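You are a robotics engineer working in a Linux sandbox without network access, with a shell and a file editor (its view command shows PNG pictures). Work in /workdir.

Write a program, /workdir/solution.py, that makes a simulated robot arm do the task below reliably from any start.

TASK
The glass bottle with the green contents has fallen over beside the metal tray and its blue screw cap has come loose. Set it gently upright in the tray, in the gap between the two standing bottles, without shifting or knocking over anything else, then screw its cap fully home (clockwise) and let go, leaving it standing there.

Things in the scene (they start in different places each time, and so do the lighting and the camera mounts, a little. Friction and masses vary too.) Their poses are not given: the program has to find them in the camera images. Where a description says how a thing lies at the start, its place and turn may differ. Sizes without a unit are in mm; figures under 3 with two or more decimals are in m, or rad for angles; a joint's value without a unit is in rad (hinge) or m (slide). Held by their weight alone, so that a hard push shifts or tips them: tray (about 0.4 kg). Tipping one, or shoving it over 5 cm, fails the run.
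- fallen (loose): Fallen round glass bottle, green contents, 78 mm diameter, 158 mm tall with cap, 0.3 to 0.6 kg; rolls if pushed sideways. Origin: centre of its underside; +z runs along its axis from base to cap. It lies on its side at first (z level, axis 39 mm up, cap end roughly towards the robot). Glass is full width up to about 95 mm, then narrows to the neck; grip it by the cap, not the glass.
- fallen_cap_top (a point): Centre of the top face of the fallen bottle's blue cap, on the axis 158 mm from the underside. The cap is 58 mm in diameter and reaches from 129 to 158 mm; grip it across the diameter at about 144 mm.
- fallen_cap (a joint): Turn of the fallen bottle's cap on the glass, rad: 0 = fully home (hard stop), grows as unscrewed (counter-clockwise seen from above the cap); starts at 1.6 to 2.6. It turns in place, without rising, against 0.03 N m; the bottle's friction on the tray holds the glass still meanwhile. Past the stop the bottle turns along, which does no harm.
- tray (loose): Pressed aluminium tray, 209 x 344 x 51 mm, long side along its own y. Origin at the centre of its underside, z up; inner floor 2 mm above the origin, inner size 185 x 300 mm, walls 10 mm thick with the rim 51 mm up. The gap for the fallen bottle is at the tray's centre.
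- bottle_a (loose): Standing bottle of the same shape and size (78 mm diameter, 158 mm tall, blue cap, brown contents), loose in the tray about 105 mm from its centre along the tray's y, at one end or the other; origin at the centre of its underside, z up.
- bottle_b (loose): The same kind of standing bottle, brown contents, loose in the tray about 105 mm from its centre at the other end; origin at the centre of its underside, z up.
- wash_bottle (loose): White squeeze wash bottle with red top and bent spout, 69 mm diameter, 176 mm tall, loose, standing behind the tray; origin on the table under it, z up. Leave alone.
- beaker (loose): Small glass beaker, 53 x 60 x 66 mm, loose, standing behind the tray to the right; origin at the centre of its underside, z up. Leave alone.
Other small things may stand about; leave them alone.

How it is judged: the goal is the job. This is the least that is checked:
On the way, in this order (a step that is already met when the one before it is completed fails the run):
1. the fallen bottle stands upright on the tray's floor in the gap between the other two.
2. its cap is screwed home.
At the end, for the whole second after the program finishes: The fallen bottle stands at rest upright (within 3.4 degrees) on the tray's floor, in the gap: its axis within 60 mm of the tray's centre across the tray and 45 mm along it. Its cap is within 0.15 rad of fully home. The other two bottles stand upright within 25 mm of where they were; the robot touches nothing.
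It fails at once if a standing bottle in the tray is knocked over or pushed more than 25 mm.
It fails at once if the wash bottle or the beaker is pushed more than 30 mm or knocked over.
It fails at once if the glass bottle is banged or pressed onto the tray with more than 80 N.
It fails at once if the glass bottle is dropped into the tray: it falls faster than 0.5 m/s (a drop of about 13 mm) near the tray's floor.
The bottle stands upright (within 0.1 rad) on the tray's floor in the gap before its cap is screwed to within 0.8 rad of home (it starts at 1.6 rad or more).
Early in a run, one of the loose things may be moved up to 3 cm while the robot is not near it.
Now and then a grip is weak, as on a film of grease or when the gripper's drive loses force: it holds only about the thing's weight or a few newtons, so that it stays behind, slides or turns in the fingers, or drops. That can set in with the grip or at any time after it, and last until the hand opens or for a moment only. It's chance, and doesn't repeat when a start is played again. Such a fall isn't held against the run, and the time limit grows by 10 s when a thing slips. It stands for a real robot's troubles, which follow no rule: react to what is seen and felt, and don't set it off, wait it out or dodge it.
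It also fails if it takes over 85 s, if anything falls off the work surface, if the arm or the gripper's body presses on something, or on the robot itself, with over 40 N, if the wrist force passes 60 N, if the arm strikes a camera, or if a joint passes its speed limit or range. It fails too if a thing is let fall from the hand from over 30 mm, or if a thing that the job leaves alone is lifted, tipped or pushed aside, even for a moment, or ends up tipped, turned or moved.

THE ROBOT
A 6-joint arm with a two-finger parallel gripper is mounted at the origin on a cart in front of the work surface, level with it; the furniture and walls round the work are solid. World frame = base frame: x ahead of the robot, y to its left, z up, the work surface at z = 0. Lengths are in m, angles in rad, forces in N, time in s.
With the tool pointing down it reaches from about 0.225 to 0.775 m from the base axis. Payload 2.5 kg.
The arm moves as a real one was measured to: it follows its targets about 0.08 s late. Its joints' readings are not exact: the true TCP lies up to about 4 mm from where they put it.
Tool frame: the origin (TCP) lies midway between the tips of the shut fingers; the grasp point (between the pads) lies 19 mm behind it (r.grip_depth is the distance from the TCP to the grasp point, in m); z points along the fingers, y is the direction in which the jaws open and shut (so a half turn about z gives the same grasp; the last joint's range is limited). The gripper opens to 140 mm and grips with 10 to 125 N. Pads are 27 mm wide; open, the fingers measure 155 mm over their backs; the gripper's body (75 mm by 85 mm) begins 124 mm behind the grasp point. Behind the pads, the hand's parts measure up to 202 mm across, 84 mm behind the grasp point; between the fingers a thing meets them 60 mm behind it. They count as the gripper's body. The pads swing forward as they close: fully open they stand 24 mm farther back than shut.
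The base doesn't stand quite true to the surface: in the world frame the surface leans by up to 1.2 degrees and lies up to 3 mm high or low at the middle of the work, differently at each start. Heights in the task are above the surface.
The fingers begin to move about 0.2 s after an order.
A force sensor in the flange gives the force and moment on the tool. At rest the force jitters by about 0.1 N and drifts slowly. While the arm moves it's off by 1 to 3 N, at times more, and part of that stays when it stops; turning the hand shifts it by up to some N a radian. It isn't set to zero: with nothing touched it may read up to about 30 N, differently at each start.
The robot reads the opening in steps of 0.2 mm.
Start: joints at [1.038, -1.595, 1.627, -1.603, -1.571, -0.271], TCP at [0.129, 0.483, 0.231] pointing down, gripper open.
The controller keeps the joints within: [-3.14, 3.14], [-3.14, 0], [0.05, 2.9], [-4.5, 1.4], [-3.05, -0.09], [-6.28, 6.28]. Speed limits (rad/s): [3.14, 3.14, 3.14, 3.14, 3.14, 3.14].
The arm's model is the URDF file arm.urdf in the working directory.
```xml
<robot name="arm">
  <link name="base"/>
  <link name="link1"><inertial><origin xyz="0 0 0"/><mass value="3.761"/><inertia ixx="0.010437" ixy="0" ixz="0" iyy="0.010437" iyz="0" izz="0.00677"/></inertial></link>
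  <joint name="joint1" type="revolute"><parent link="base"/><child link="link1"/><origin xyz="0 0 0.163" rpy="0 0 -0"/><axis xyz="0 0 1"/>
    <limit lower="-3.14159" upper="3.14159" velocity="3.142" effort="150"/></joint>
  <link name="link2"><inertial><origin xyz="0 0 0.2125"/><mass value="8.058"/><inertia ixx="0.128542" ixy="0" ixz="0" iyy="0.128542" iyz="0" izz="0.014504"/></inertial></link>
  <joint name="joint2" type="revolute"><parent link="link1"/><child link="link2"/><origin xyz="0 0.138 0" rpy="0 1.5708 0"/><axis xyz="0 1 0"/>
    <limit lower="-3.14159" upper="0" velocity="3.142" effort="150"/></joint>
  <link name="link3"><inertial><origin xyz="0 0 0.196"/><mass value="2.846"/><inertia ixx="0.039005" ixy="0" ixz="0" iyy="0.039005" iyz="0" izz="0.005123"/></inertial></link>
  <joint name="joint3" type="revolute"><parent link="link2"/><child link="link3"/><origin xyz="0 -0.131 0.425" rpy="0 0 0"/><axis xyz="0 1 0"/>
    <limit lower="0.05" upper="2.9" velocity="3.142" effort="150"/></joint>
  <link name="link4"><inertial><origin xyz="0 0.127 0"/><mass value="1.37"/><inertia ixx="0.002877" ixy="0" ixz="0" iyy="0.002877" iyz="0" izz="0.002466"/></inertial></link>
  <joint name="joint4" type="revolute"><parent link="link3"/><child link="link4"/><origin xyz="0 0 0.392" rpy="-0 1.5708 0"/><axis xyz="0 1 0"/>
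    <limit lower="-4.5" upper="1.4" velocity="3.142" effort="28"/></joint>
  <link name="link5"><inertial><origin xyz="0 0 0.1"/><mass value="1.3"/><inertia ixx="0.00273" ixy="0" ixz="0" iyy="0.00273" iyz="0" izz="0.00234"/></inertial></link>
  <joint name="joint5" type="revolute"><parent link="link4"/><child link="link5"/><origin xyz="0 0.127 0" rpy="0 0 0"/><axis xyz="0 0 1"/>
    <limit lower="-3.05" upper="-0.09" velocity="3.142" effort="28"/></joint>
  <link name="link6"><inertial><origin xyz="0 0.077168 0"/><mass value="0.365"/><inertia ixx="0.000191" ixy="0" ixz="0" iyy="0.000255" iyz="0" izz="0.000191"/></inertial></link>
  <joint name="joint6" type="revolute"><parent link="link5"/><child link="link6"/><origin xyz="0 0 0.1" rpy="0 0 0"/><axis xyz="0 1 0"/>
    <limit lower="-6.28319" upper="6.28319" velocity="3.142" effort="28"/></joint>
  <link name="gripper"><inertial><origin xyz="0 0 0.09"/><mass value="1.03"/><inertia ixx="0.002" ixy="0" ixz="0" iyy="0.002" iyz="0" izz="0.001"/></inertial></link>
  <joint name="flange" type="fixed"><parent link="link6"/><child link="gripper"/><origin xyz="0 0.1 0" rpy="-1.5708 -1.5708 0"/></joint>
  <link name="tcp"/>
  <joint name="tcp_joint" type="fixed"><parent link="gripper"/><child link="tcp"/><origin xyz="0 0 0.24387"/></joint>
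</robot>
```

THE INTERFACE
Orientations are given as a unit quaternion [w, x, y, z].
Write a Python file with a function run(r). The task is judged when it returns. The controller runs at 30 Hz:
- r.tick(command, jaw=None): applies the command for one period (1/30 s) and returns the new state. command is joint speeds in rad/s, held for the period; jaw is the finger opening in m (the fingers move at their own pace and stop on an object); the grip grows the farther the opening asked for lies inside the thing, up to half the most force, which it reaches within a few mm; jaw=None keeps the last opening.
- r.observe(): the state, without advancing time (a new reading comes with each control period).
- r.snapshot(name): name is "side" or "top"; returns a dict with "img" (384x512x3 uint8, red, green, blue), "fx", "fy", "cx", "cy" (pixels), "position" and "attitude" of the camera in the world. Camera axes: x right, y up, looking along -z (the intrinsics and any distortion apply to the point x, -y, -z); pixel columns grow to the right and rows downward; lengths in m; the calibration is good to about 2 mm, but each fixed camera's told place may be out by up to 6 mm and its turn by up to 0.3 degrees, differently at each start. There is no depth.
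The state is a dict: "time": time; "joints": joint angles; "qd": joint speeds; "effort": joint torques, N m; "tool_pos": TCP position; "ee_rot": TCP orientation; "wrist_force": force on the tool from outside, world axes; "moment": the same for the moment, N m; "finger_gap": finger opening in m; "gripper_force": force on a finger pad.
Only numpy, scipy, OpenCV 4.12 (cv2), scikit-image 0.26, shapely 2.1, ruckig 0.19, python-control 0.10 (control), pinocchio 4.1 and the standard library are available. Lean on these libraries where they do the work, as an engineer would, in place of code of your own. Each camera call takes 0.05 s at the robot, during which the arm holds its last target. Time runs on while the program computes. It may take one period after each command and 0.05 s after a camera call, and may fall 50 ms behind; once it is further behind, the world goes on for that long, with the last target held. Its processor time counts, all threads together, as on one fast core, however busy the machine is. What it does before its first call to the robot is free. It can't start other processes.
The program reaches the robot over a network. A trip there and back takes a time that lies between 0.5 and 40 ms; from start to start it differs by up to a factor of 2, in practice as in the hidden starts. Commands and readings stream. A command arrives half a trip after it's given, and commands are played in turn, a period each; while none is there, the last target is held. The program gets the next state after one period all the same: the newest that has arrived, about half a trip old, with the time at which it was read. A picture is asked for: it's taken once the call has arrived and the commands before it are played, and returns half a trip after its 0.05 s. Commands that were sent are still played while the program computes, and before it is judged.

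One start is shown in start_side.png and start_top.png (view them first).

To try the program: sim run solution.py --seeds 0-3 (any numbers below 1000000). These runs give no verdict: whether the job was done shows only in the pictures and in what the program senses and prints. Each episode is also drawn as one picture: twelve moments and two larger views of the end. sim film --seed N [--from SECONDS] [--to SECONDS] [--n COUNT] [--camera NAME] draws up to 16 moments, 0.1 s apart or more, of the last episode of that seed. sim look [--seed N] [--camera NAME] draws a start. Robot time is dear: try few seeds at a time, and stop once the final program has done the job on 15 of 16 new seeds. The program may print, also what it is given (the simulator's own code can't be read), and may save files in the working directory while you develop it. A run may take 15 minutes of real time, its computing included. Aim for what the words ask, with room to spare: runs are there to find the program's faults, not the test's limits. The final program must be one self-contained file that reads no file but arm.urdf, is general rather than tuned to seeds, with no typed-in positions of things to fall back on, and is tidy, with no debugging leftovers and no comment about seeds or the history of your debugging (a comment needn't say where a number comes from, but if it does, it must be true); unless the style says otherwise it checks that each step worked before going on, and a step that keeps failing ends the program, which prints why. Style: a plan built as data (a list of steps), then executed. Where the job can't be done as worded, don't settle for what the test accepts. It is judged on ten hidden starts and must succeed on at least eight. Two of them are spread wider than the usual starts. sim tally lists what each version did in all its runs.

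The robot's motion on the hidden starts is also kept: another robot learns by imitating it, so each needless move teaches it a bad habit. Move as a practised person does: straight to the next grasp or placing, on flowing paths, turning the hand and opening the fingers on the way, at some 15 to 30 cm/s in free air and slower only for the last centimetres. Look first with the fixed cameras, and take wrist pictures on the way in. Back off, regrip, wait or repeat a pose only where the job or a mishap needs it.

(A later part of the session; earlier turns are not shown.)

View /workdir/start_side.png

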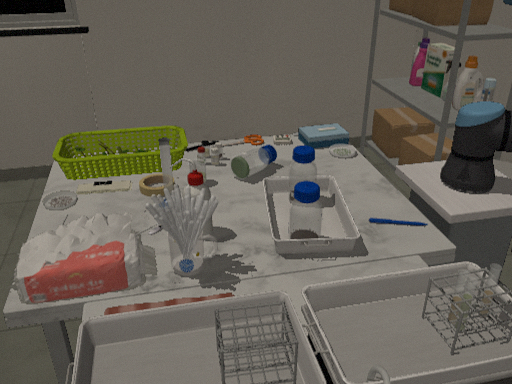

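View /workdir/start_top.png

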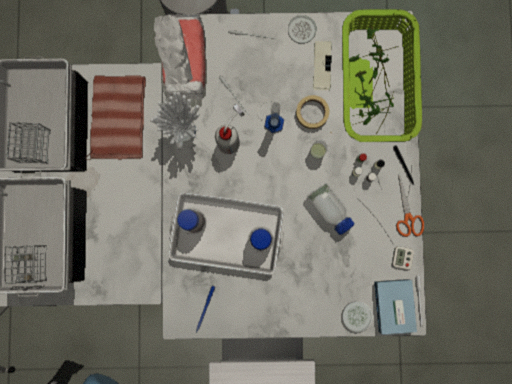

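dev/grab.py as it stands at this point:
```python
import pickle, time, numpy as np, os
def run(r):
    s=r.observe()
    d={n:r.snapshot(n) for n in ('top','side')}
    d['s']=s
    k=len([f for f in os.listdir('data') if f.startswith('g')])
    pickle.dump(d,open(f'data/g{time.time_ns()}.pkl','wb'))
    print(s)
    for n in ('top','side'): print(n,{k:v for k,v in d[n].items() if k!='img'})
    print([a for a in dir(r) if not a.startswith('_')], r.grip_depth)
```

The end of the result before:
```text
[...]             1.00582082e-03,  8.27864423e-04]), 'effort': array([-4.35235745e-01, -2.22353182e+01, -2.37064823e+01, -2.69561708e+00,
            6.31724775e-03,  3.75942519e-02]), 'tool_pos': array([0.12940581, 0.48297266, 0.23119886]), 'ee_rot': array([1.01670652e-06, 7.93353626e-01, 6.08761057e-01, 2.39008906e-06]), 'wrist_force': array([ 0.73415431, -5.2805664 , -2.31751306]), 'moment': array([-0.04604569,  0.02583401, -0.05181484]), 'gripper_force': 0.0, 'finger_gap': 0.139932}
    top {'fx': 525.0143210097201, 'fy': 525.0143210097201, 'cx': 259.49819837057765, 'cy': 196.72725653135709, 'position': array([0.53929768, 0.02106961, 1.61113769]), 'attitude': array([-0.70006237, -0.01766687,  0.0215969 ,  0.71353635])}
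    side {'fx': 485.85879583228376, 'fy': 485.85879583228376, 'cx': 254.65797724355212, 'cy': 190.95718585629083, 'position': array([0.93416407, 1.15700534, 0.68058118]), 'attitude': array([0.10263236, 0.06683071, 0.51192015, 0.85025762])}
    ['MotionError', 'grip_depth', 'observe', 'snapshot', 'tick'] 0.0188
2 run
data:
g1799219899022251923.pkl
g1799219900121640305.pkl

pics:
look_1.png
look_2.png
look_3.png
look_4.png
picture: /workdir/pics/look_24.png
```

```bash
cd /workdir; python -c "
import cv2,numpy as np
ims=[cv2.imread(f'pics/look_{i}.png')[60:360,130:450] for i in range(5,25)]
for k in range(2):
  g=np.vstack([np.hstack(ims[k*10+r*4:k*10+r*4+4] ) for r in range(2)]+[np.hstack(ims[k*10+8:k*10+10]+[ims[0]*0]*2)])
  cv2.imwrite(f'/tmp/m{k}.png',cv2.resize(g,None,fx=1.4,fy=1.4,interpolation=cv2.INTER_CUBIC))
"; sim tally
```

View /tmp/m0.png

View /tmp/m1.png

```text
version 1, dev/grab.py: 2 runs, on seeds 0-1; peak wrist force 0 N, highest fall 0 mm, largest shift of a thing to be left alone 0 mm
The program as it stands hasn't run.
```

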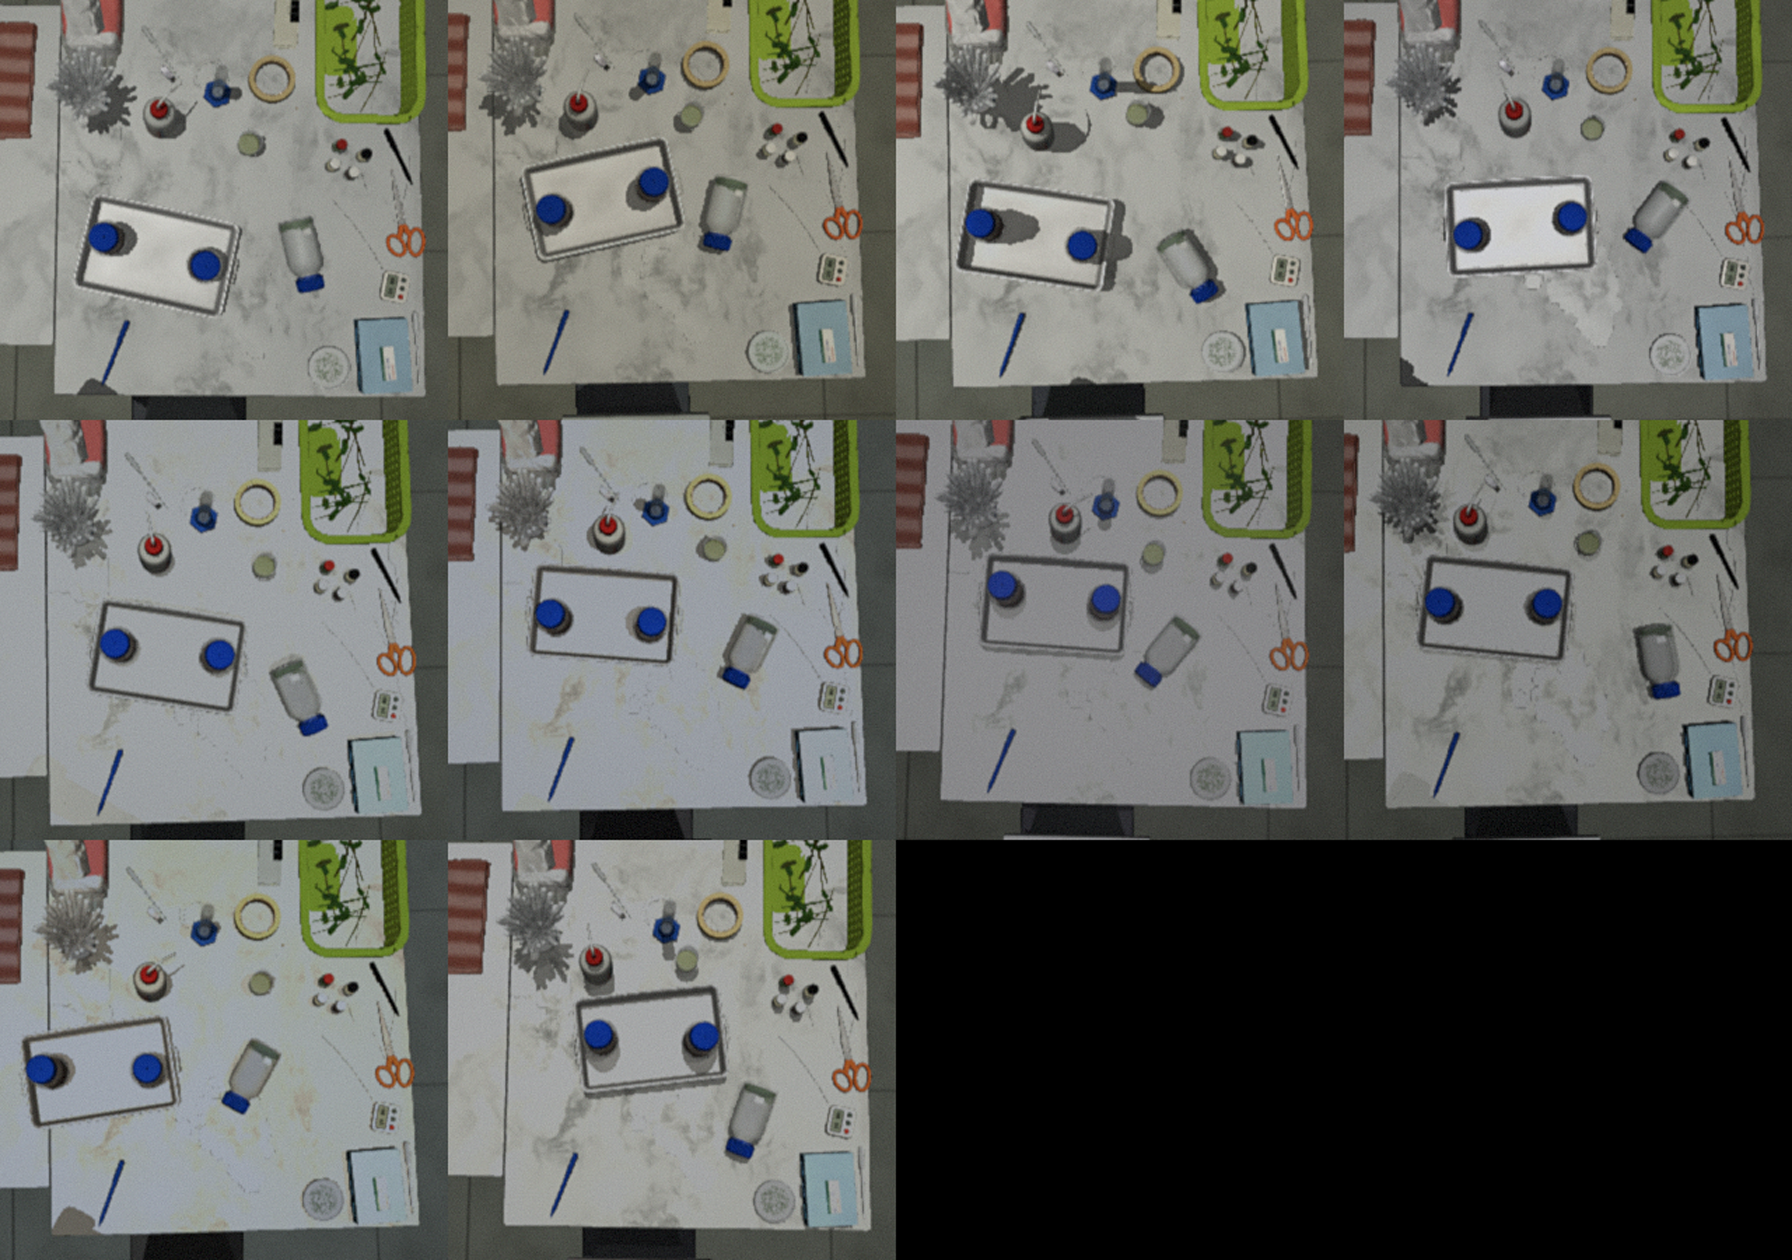

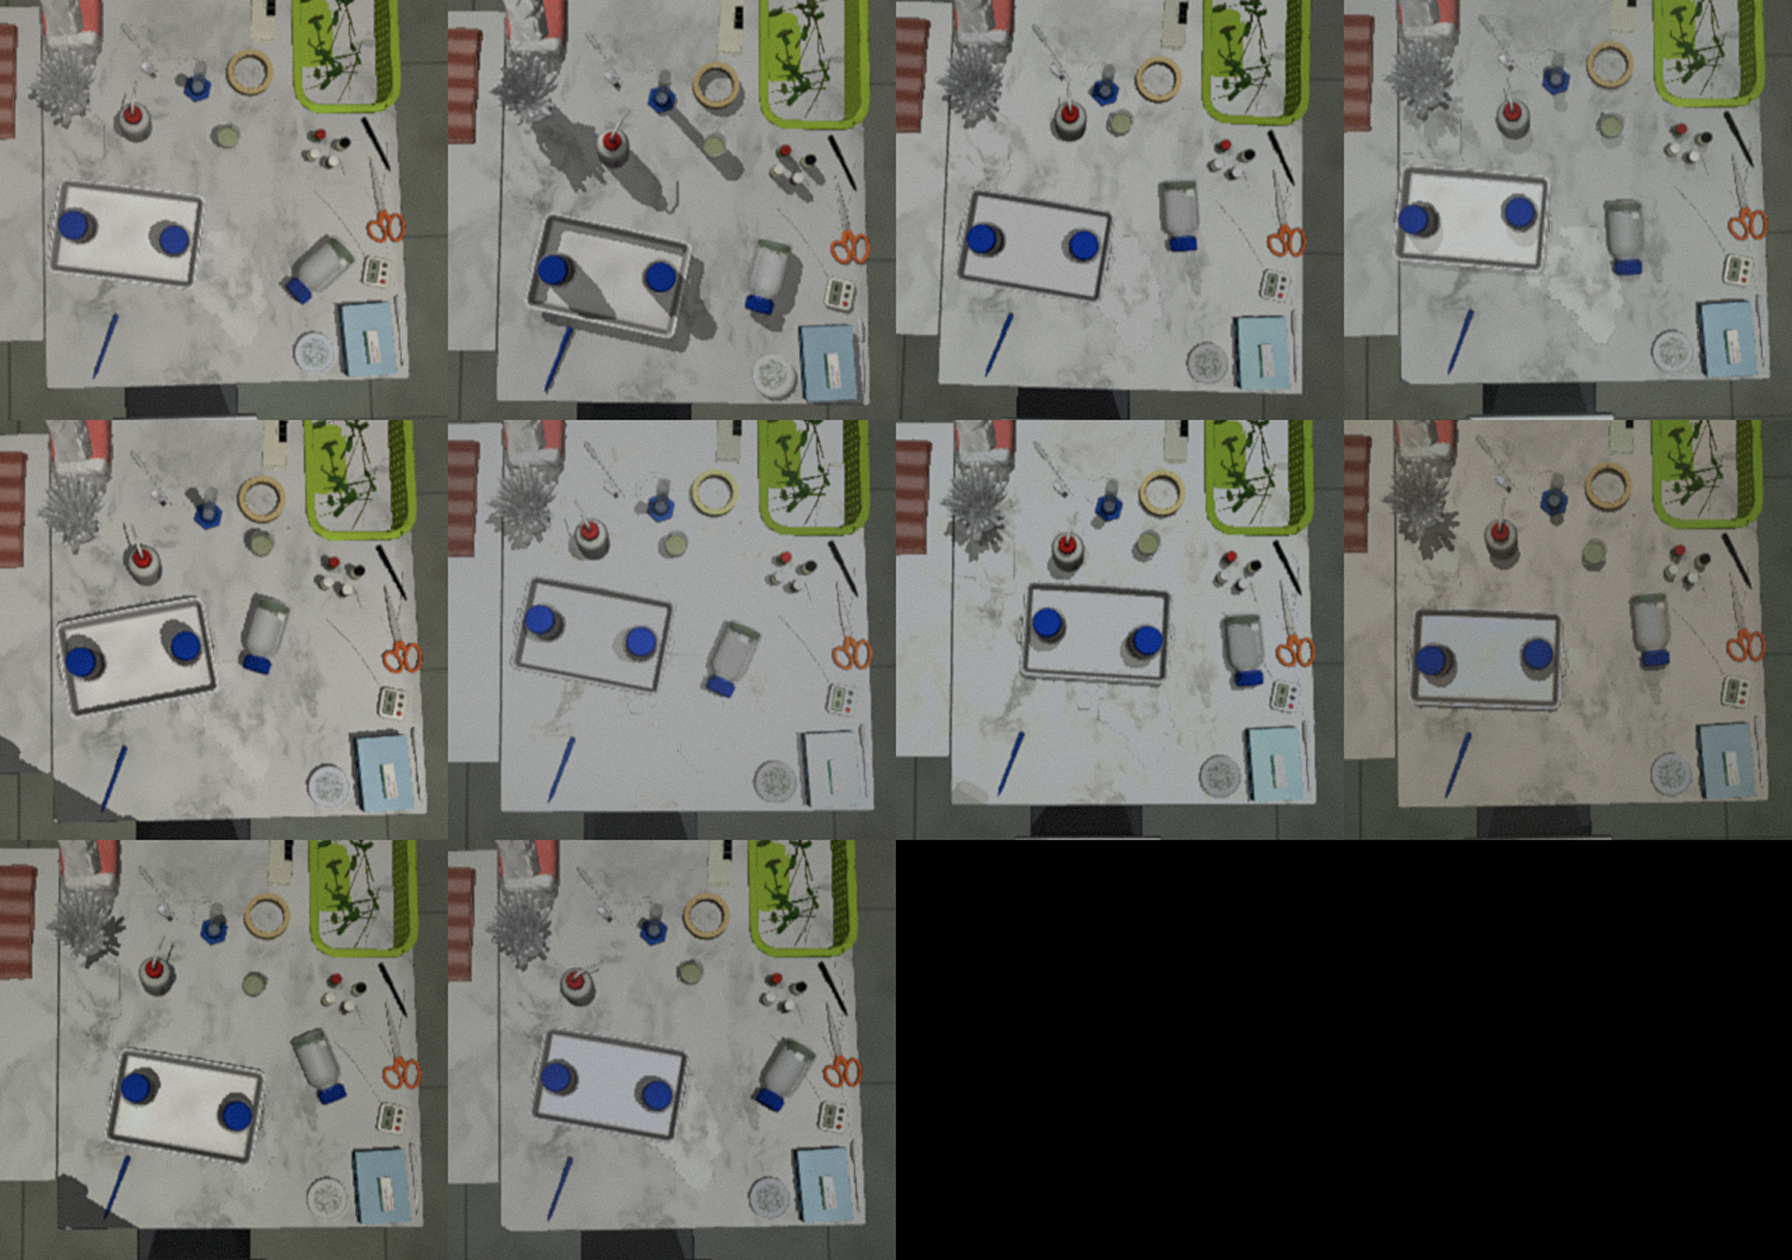

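```bash
cd /workdir; sed -i '/print/d' dev/grab.py; sim run dev/grab.py --seeds 2-19 | grep -c ran; ls data | wc -l; python -c "
import cv2,numpy as np,pickle,glob
D=[pickle.load(open(f,'rb')) for f in sorted(glob.glob('data/g*'))]
ims=[d['side']['img'][110:280,190:400,::-1] for d in D]
g=np.vstack([np.hstack(ims[r*5:r*5+5] ) for r in range(4)])
cv2.imwrite('/tmp/m0.png',cv2.resize(g,None,fx=1.8,fy=1.8,interpolation=cv2.INTER_CUBIC))
for d in D: print(d['top']['position'].round(3),d['side']['position'].round(3),d['top']['fx'],d['top']['cx'])
"
```

View /tmp/m0.png

```text
18
20
[0.513 0.012 1.617] [0.905 1.144 0.679] 525.0143210097201 259.49819837057765
[0.539 0.021 1.611] [0.934 1.157 0.681] 525.0143210097201 259.49819837057765
[0.482 0.002 1.628] [0.891 1.145 0.688] 525.0143210097201 259.49819837057765
[0.534 0.023 1.61 ] [0.92  1.16  0.683] 525.0143210097201 259.49819837057765
[ 0.49  -0.01   1.635] [0.934 1.134 0.691] 525.0143210097201 259.49819837057765
[ 0.493 -0.011  1.637] [0.925 1.142 0.698] 525.0143210097201 259.49819837057765
[ 0.52  -0.007  1.641] [0.918 1.144 0.69 ] 525.0143210097201 259.49819837057765
[0.499 0.002 1.606] [0.901 1.121 0.68 ] 525.0143210097201 259.49819837057765
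[0.499 0.027 1.629] [0.938 1.16  0.676] 525.0143210097201 259.49819837057765
[0.509 0.025 1.634] [0.933 1.136 0.658] 525.0143210097201 259.49819837057765
[0.524 0.002 1.643] [0.929 1.166 0.67 ] 525.0143210097201 259.49819837057765
[0.472 0.026 1.638] [0.919 1.146 0.677] 525.0143210097201 259.49819837057765
[0.478 0.027 1.603] [0.905 1.153 0.66 ] 525.0143210097201 259.49819837057765
[ 0.532 -0.005  1.617] [0.94  1.13  0.671] 525.0143210097201 259.49819837057765
[0.474 0.025 1.606] [0.932 1.17  0.662] 525.0143210097201 259.49819837057765
[0.492 0.026 1.641] [0.941 1.148 0.674] 525.0143210097201 259.49819837057765
[ 0.487 -0.022  1.603] [0.935 1.124 0.697] 525.0143210097201 259.49819837057765
[0.503 0.    1.605] [0.912 1.12  0.702] 525.0143210097201 259.49819837057765
[0.457 0.    1.631] [0.899 1.147 0.707] 525.0143210097201 259.49819837057765
[ 0.476 -0.008  1.633] [0.905 1.159 0.682] 525.0143210097201 259.49819837057765
```

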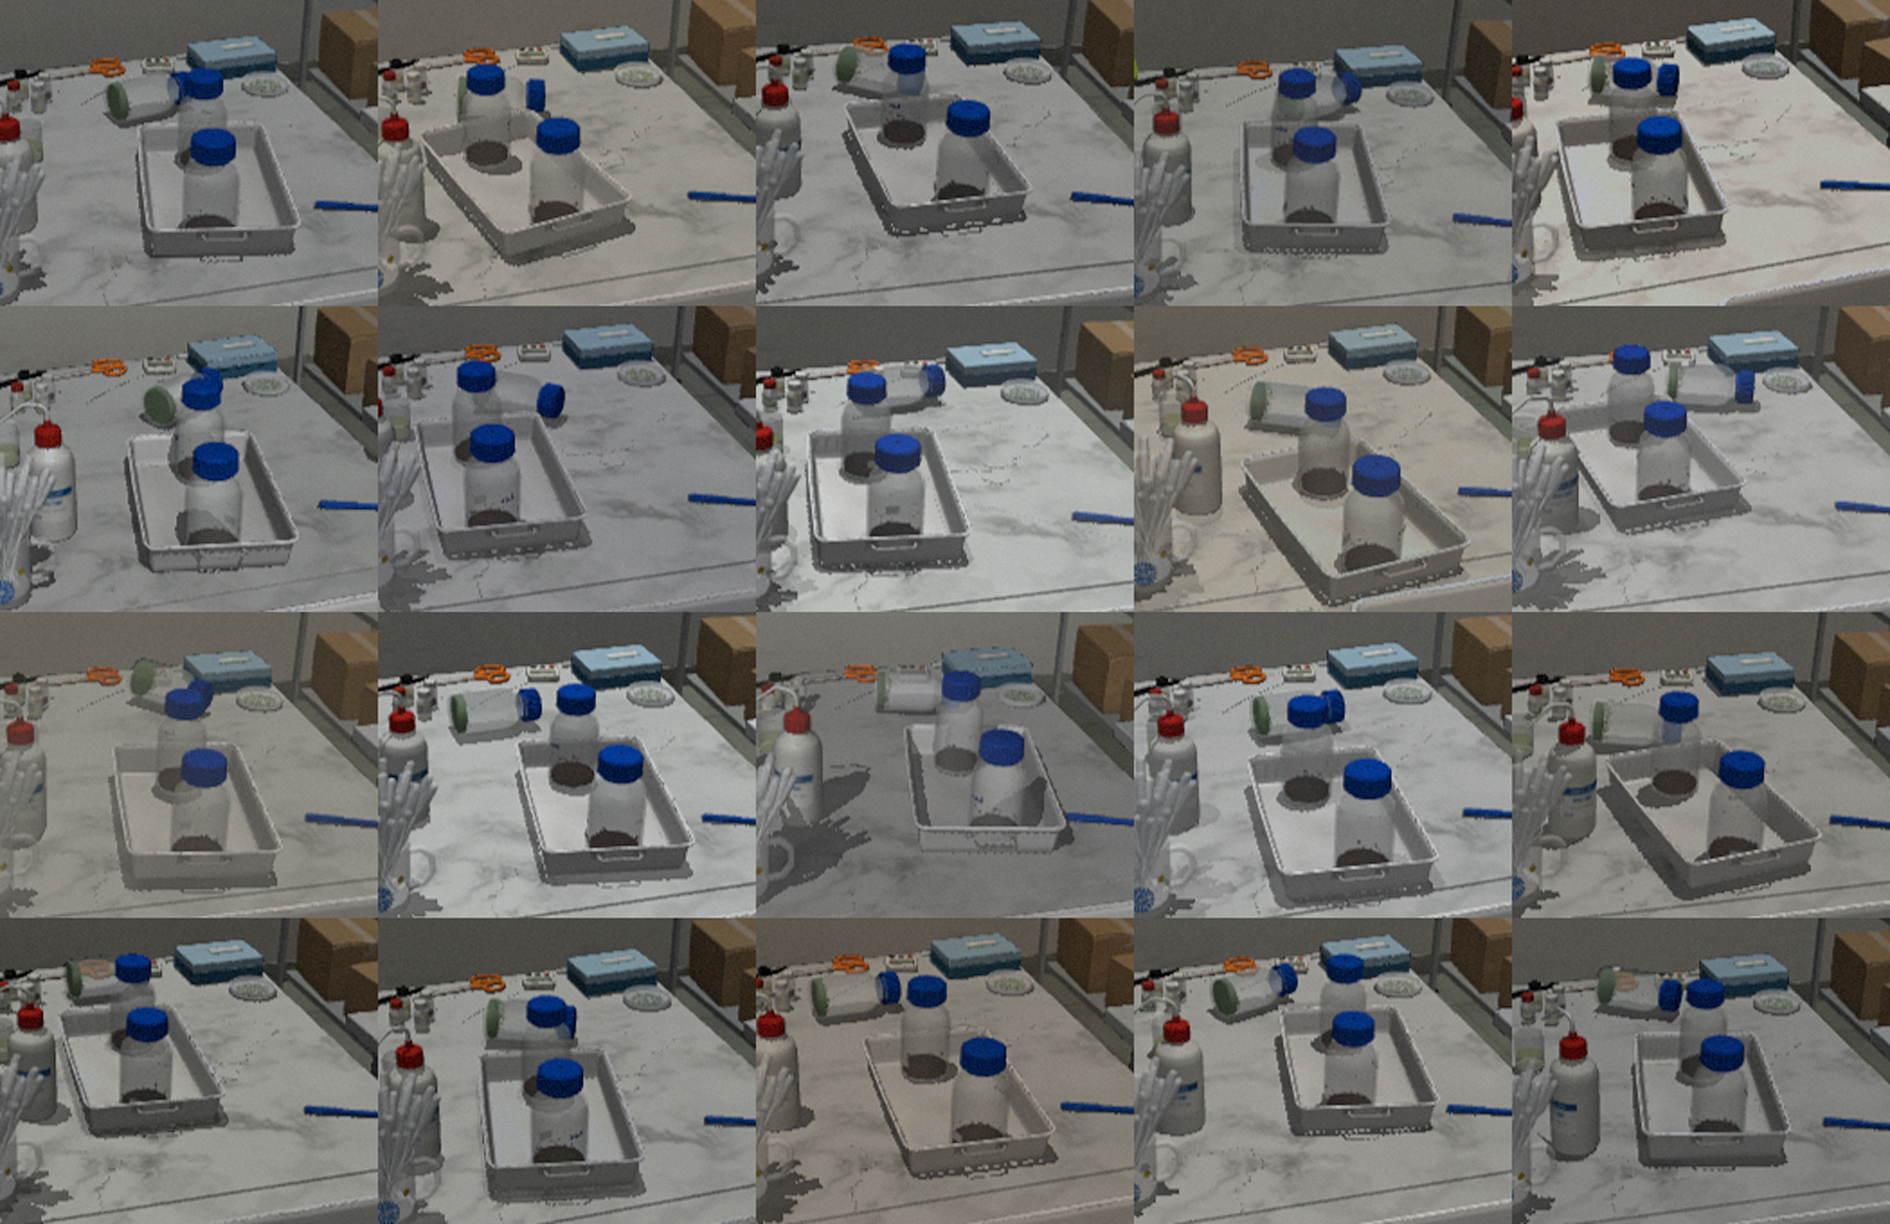

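```bash
cd /workdir; cat > dev/col.py <<'E'
import cv2,numpy as np,pickle,glob
D=[pickle.load(open(f,'rb')) for f in sorted(glob.glob('data/g*'))]
rows=[]
for d in [D[i] for i in (0,1,4,6,8,10,11,15,17)]:
    im=d['top']['img'].astype(np.float32)
    w=np.median(im[100:320,180:400].reshape(-1,3),0); print(w)
    n=im/w
    s=n.sum(2)+.15
    b=(n[...,2]-n[...,:2].mean(2))/s
    g=(n[...,1]-(n[...,0]+n[...,2])/2)/s
    g=cv2.GaussianBlur(g,(0,0),.8)
    sl=np.s_[150:300,270:400]
    rows.append(np.vstack([np.clip(n[sl][...,::-1]*190,0,255),np.repeat(np.clip(b[sl]*400,0,255)[...,None],3,2),np.repeat(np.clip(g[sl]*3000+40,0,255)[...,None],3,2)]))
cv2.imwrite('/tmp/m0.png',cv2.resize(np.hstack(rows).astype(np.uint8),None,fx=1.7,fy=1.7,interpolation=cv2.INTER_NEAREST))
rows=[]
for i,(u,v) in ((0,(345,243)),(1,(328,212)),(6,(325,228)),(15,(333,230))):
    im=D[i]['top']['img'][v-40:v+40,u-35:u+35,::-1]
    rows.append(cv2.resize(im,None,fx=7,fy=7,interpolation=cv2.INTER_NEAREST))
cv2.imwrite('/tmp/m1.png',np.hstack(rows))
E
python dev/col.py
```

View /tmp/m0.png

View /tmp/m1.png

```text
[152. 154. 148.]
[146. 145. 134.]
[151. 156. 160.]
[135. 136. 137.]
[155. 162. 162.]
[156. 155. 149.]
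[156. 158. 154.]
[160. 164. 162.]
[133. 129. 119.]
```

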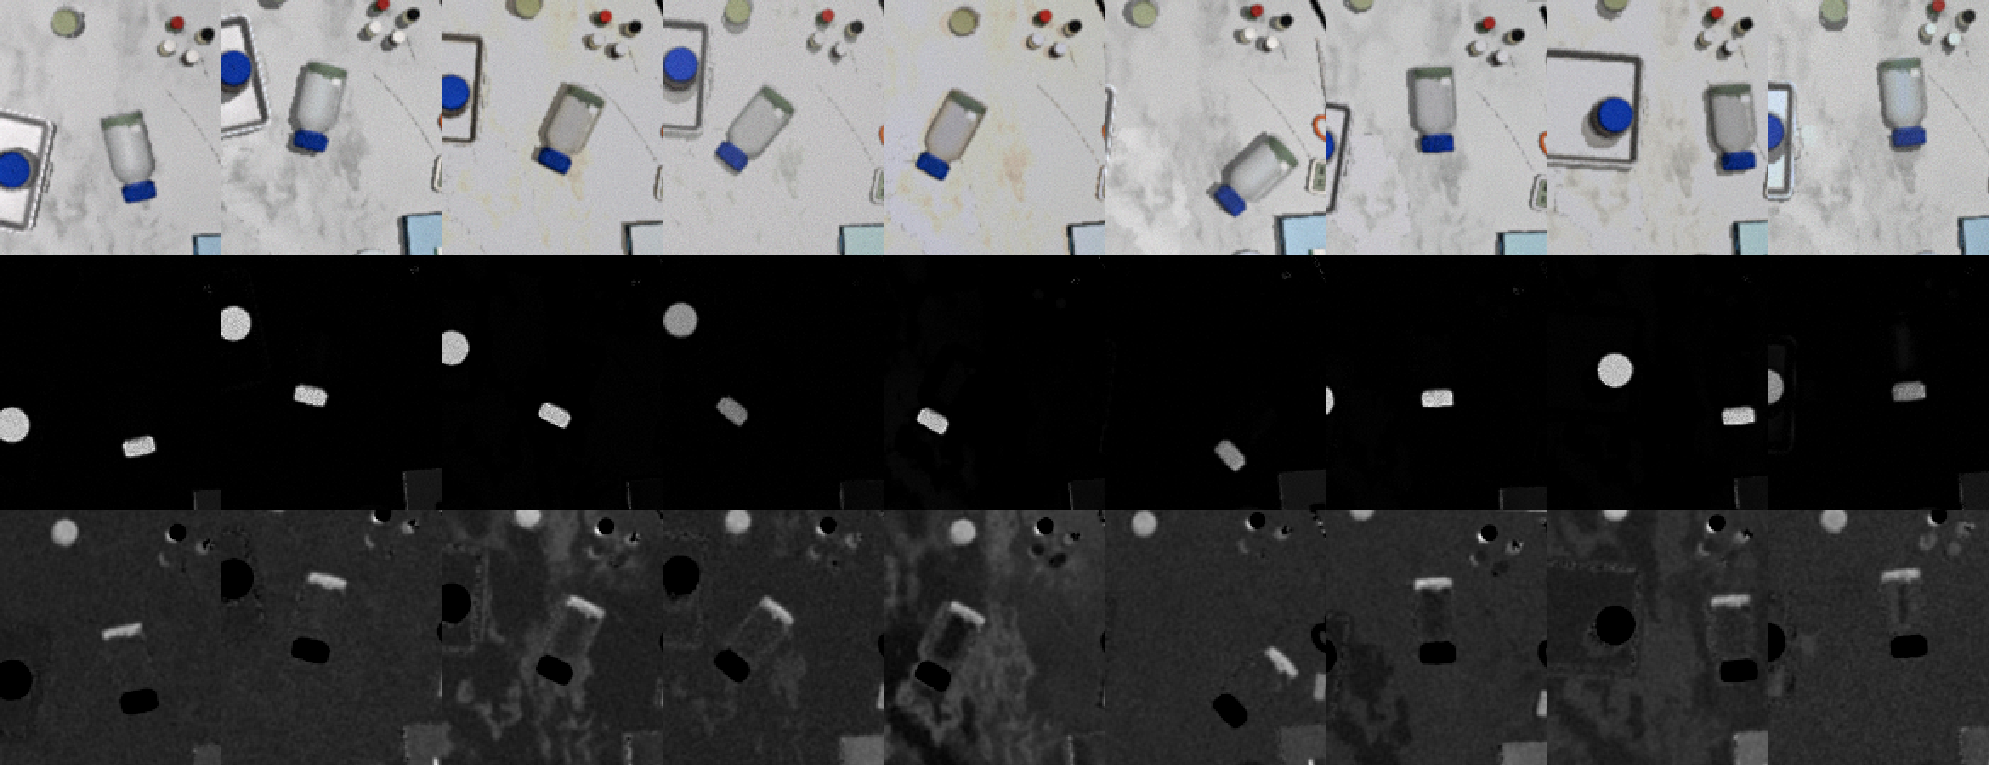

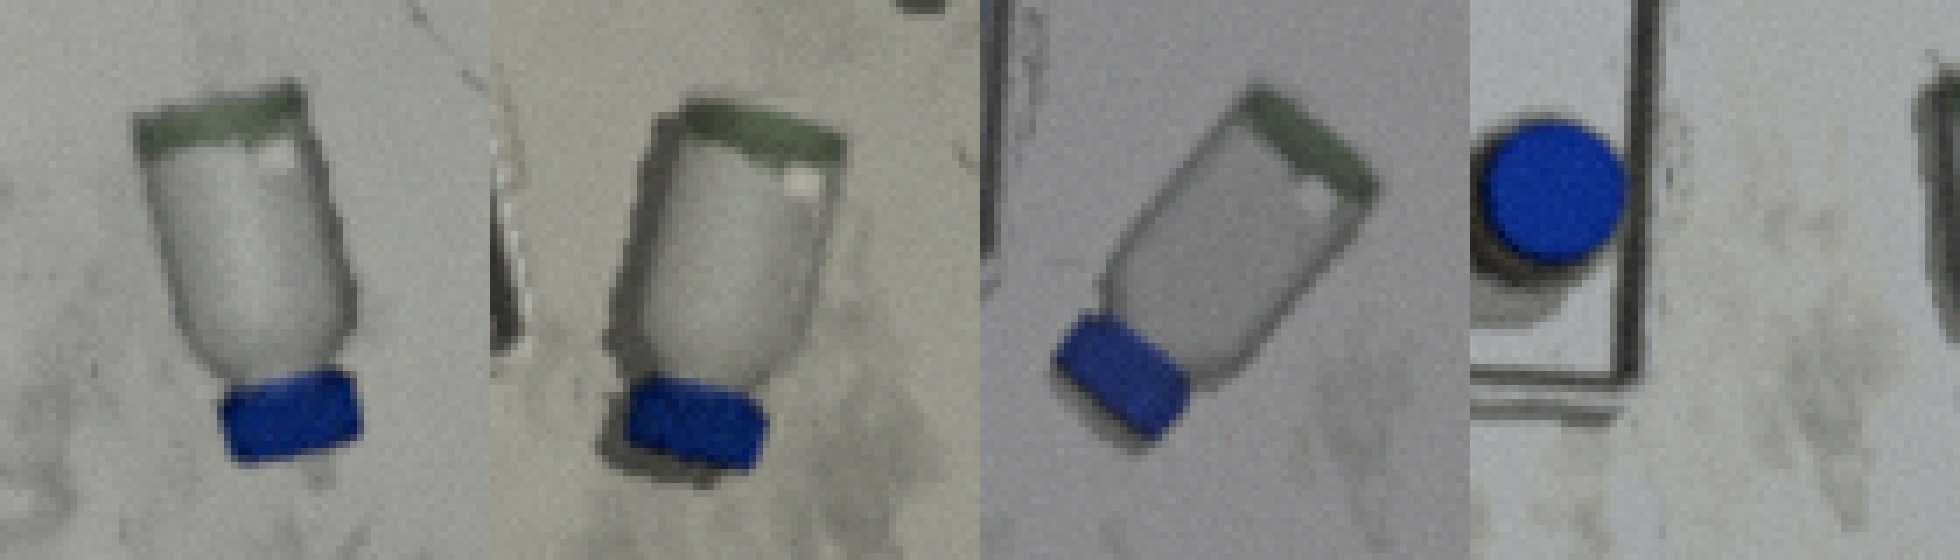

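```bash
cd /workdir; cat > dev/base.py <<'E'
import cv2,numpy as np,pinocchio as pin
from scipy.spatial.transform import Rotation as Rot
model=pin.buildModelFromUrdf('arm.urdf');data=model.createData();TCP=model.getFrameId('tcp')
def fk(q):
    pin.framesForwardKinematics(model,data,q);return data.oMf[TCP].copy()
def ik(p,R,q):
    q=q.copy()
    for i in range(60):
        T=fk(q);e=np.r_[p-T.translation,pin.log3(R@T.rotation.T)]
        if np.abs(e).max()<1e-5:return q
        J=pin.computeFrameJacobian(model,data,q,TCP,pin.LOCAL_WORLD_ALIGNED)
        d=J.T@np.linalg.solve(J@J.T+1e-6*np.eye(6),e);q+=d*min(1,.4/np.abs(d).max())
class Cam:
    def __init__(s,d):
        s.img=d['img'];s.f=d['fx'];s.c=np.array([d['cx'],d['cy']]);s.p=np.array(d['position'])
        s.R=Rot.from_quat(d['attitude'],scalar_first=True).as_matrix()@np.diag([1,-1,-1])
        im=s.img.astype(np.float32);w=np.median(im[100:320,180:400].reshape(-1,3),0);n=im/w;t=n.sum(2)+.15
        s.n=n;s.b=(n[...,2]-n[...,:2].mean(2))/t;s.g=cv2.GaussianBlur((n[...,1]-(n[...,0]+n[...,2])/2)/t,(0,0),.8)
    def proj(s,P):
        x=(P-s.p)@s.R;return x[...,:2]/x[...,2:]*s.f+s.c
    def back(s,uv,z):
        d=s.R@np.r_[(np.array(uv)-s.c)/s.f,1];return s.p+d*(z-s.p[2])/d[2]
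def rough(c):
    n,l,st,ce=cv2.connectedComponentsWithStats((c.b>.17).astype(np.uint8))
    up=[c.back(ce[i],.146) for i in range(1,n) if st[i,4]>280 and st[i,4]<420]
    ly=[c.back(ce[i],.039) for i in range(1,n) if 150<st[i,4]<260 and st[i,2]<26 and st[i,3]<26 and c.back(ce[i],.039)[0]<.7]
    n,l,st,ce=cv2.connectedComponentsWithStats((c.g>.03).astype(np.uint8))
    G=[c.back(ce[i],.039) for i in range(1,n) if 50<st[i,4]<200]
    g=min(G,key=lambda g:abs(np.linalg.norm(g-ly[0])-.135))
    return up,ly[0],g
def tool(head,el,flip=1):
    z=np.array([np.cos(head)*np.cos(el),np.sin(head)*np.cos(el),-np.sin(el)]);y=flip*np.array([-np.sin(head),np.cos(head),0])
    return np.c_[np.cross(y,z),y,z]
E
cat > dev/st.py <<'E'
import sys;sys.path.insert(0,'dev')
from base import *
import pickle,glob
np.set_printoptions(precision=3,suppress=True,linewidth=200)
q0=np.array([1.038,-1.595,1.627,-1.603,-1.571,-0.271]);print(fk(q0))
for f in sorted(glob.glob('data/g*')):
    d=pickle.load(open(f,'rb'));c=Cam(d['top']);up,l,g=rough(c)
    h=np.arctan2(*(g-l)[1::-1]);m=np.mean(up,0)
    print(m[:2],np.linalg.norm(up[0]-up[1]).round(3),l[:2],np.degrees(h).round(),np.linalg.norm(g-l).round(4))
    for el in (45,60):
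        R=tool(h,np.radians(el),-1);q=ik(l+R[:,2]*.019,R,np.array([-.6,-1.4,2,-2.2,-1.57,-.6]));fk(q)
        print('     ',el,q,data.oMi[4].translation,data.oMi[5].translation)
E
python dev/st.py
```

```text
  R =
   0.258813    0.965928 0.000278713
   0.965928   -0.258813 6.47087e-05
0.000134638 0.000252469          -1
  p = 0.129252 0.482859 0.231482

[0.531 0.081] 0.211 [ 0.465 -0.246] 13.0 0.1274
      45 [-1.247 -1.472  2.461 -2.664 -0.791 -1.424] [ 0.088 -0.242  0.258] [ 0.209 -0.201  0.258]
      60 [-1.071 -1.516  2.322 -2.535 -1.07  -1.249] [ 0.147 -0.255  0.305] [ 0.259 -0.194  0.305]
[0.614 0.067] 0.212 [ 0.517 -0.173] -15.0 0.1274
      45 [-0.806 -1.35   2.616 -3.544 -1.194 -0.406] [ 0.151 -0.147  0.204] [ 0.243 -0.059  0.204]
      60 [-0.707 -1.491  2.413 -2.973 -1.353 -0.394] [ 0.21  -0.17   0.274] [ 0.293 -0.074  0.274]
[0.559 0.025] 0.213 [ 0.532 -0.228] -38.0 0.1284
      45 [-0.624 -1.255  2.482 -3.582 -1.596  0.025] [ 0.218 -0.149  0.198] [ 0.293 -0.046  0.198]
      60 [-0.63  -1.391  2.307 -3.01  -1.586  0.026] [ 0.258 -0.18   0.27 ] [ 0.333 -0.077  0.27 ]
[0.581 0.039] 0.21 [ 0.414 -0.265] 22.0 0.1276
      45 [-1.39  -1.503  2.371 -2.245 -0.805 -1.847] [ 0.058 -0.276  0.288] [ 0.183 -0.253  0.288]
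      60 [-1.217 -1.552  2.298 -2.303 -1.047 -1.6  ] [ 0.109 -0.275  0.322] [ 0.228 -0.231  0.322]
[0.627 0.07 ] 0.207 [ 0.502 -0.215] -27.0 0.1279
      45 [-0.798 -1.328  2.608 -3.608 -1.338 -0.239] [ 0.155 -0.149  0.2  ] [ 0.246 -0.06   0.2  ]
      60 [-0.736 -1.48   2.412 -3.01  -1.437 -0.235] [ 0.207 -0.178  0.272] [ 0.292 -0.084  0.272]
[0.55  0.111] 0.212 [ 0.42 -0.25] 30.0 0.1285
      45 [-1.344 -1.465  2.292 -2.111 -0.829 -1.983] [ 0.077 -0.301  0.297] [ 0.2   -0.272  0.297]
      60 [-1.184 -1.525  2.248 -2.213 -1.053 -1.732] [ 0.125 -0.288  0.328] [ 0.242 -0.24   0.328]
[0.671 0.054] 0.215 [ 0.508 -0.153] -39.0 0.13
      45 [-0.45  -1.305  2.574 -3.612 -1.728  0.159] [ 0.209 -0.093  0.199] [0.264 0.021 0.199]
      60 [-0.491 -1.476  2.41  -3.021 -1.661  0.158] [ 0.244 -0.123  0.271] [ 0.304 -0.011  0.271]
[0.647 0.057] 0.214 [ 0.466 -0.303] 9.0 0.1278
      45 [-1.285 -1.396  2.377 -2.683 -0.794 -1.385] [ 0.089 -0.278  0.256] [ 0.211 -0.242  0.256]
      60 [-1.124 -1.442  2.24  -2.534 -1.072 -1.236] [ 0.148 -0.293  0.304] [ 0.263 -0.238  0.304]
[0.572 0.185] 0.213 [ 0.497 -0.107] -30.0 0.1291
      45 [-0.434 -1.343  2.654 -3.665 -1.639  0.068] [ 0.182 -0.076  0.198] [0.235 0.039 0.198]
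      60 [-0.453 -1.535  2.478 -3.036 -1.609  0.067] [ 0.224 -0.101  0.27 ] [0.279 0.013 0.27 ]
[ 0.635 -0.013] 0.215 [ 0.404 -0.208] -21.0 0.1284
      45 [-1.221 -1.615  2.877 -3.411 -1.005 -0.688] [ 0.041 -0.092  0.214] [ 0.16  -0.048  0.214]
      60 [-1.013 -1.76   2.638 -2.879 -1.262 -0.585] [ 0.096 -0.141  0.279] [ 0.204 -0.074  0.279]
[0.556 0.118] 0.208 [ 0.421 -0.252] -49.0 0.1272
      45 [-0.785 -1.37   2.707 -3.692 -1.616  0.045] [ 0.129 -0.119  0.198] [ 0.219 -0.029  0.198]
      60 [-0.799 -1.582  2.526 -3.038 -1.596  0.043] [ 0.162 -0.156  0.27 ] [ 0.253 -0.068  0.27 ]
[0.532 0.101] 0.208 [ 0.541 -0.222] 5.0 0.128
      45 [-1.004 -1.329  2.428 -3.107 -0.896 -0.929] [ 0.156 -0.232  0.226] [ 0.263 -0.164  0.226]
      60 [-0.86  -1.402  2.249 -2.746 -1.155 -0.871] [ 0.221 -0.246  0.288] [ 0.317 -0.163  0.288]
[0.484 0.062] 0.213 [ 0.423 -0.258] -16.0 0.1279
      45 [-1.261 -1.519  2.735 -3.299 -0.946 -0.806] [ 0.055 -0.148  0.22 ] [ 0.176 -0.11   0.22 ]
      60 [-1.075 -1.632  2.522 -2.847 -1.208 -0.716] [ 0.111 -0.191  0.283] [ 0.223 -0.13   0.283]
[0.584 0.141] 0.215 [ 0.471 -0.192] 5.0 0.3057
      45 [-1.148 -1.52   2.625 -2.995 -0.84  -1.11 ] [ 0.088 -0.177  0.237] [ 0.203 -0.125  0.237]
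      60 [-0.956 -1.587  2.441 -2.708 -1.124 -0.977] [ 0.15  -0.201  0.292] [ 0.254 -0.128  0.292]
[0.565 0.119] 0.211 [ 0.545 -0.137] -17.0 0.1279
      45 [-0.622 -1.304  2.563 -3.589 -1.348 -0.229] [ 0.193 -0.13   0.2  ] [ 0.267 -0.026  0.2  ]
      60 [-0.565 -1.444  2.369 -3.004 -1.441 -0.228] [ 0.248 -0.149  0.272] [ 0.316 -0.042  0.272]
[ 0.587 -0.024] 0.208 [ 0.492 -0.357] 5.0 0.1287
      45 [-1.258 -1.282  2.249 -2.751 -0.809 -1.268] [ 0.112 -0.325  0.248] [ 0.233 -0.286  0.248]
      60 [-1.118 -1.328  2.106 -2.548 -1.083 -1.163] [ 0.173 -0.34   0.301] [ 0.287 -0.284  0.301]
[0.597 0.099] 0.207 [ 0.485 -0.169] -24.0 0.1289
      45 [-0.751 -1.375  2.696 -3.651 -1.342 -0.235] [ 0.136 -0.117  0.2  ] [ 0.223 -0.024  0.2  ]
      60 [-0.683 -1.555  2.494 -3.019 -1.442 -0.226] [ 0.189 -0.145  0.272] [ 0.269 -0.047  0.272]
[0.532 0.103] 0.214 [ 0.525 -0.254] 3.0 0.128
      45 [-1.078 -1.334  2.417 -3.054 -0.875 -0.988] [ 0.14  -0.246  0.23 ] [ 0.252 -0.186  0.23 ]
      60 [-0.932 -1.403  2.243 -2.719 -1.14  -0.92 ] [ 0.204 -0.263  0.29 ] [ 0.306 -0.187  0.29 ]
[0.494 0.02 ] 0.212 [ 0.511 -0.293] 20.0 0.1269
      45 [-1.186 -1.305  2.21  -2.516 -0.786 -1.514] [ 0.139 -0.325  0.265] [ 0.257 -0.278  0.265]
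      60 [-1.043 -1.346  2.097 -2.427 -1.057 -1.36 ] [ 0.198 -0.326  0.31 ] [ 0.308 -0.262  0.31 ]
[0.531 0.063] 0.21 [ 0.501 -0.284] -32.0 0.1276
      45 [-0.88  -1.284  2.525 -3.572 -1.351 -0.225] [ 0.163 -0.186  0.2  ] [ 0.261 -0.105  0.2  ]
      60 [-0.827 -1.416  2.333 -2.997 -1.442 -0.226] [ 0.211 -0.219  0.272] [ 0.304 -0.133  0.272]
```

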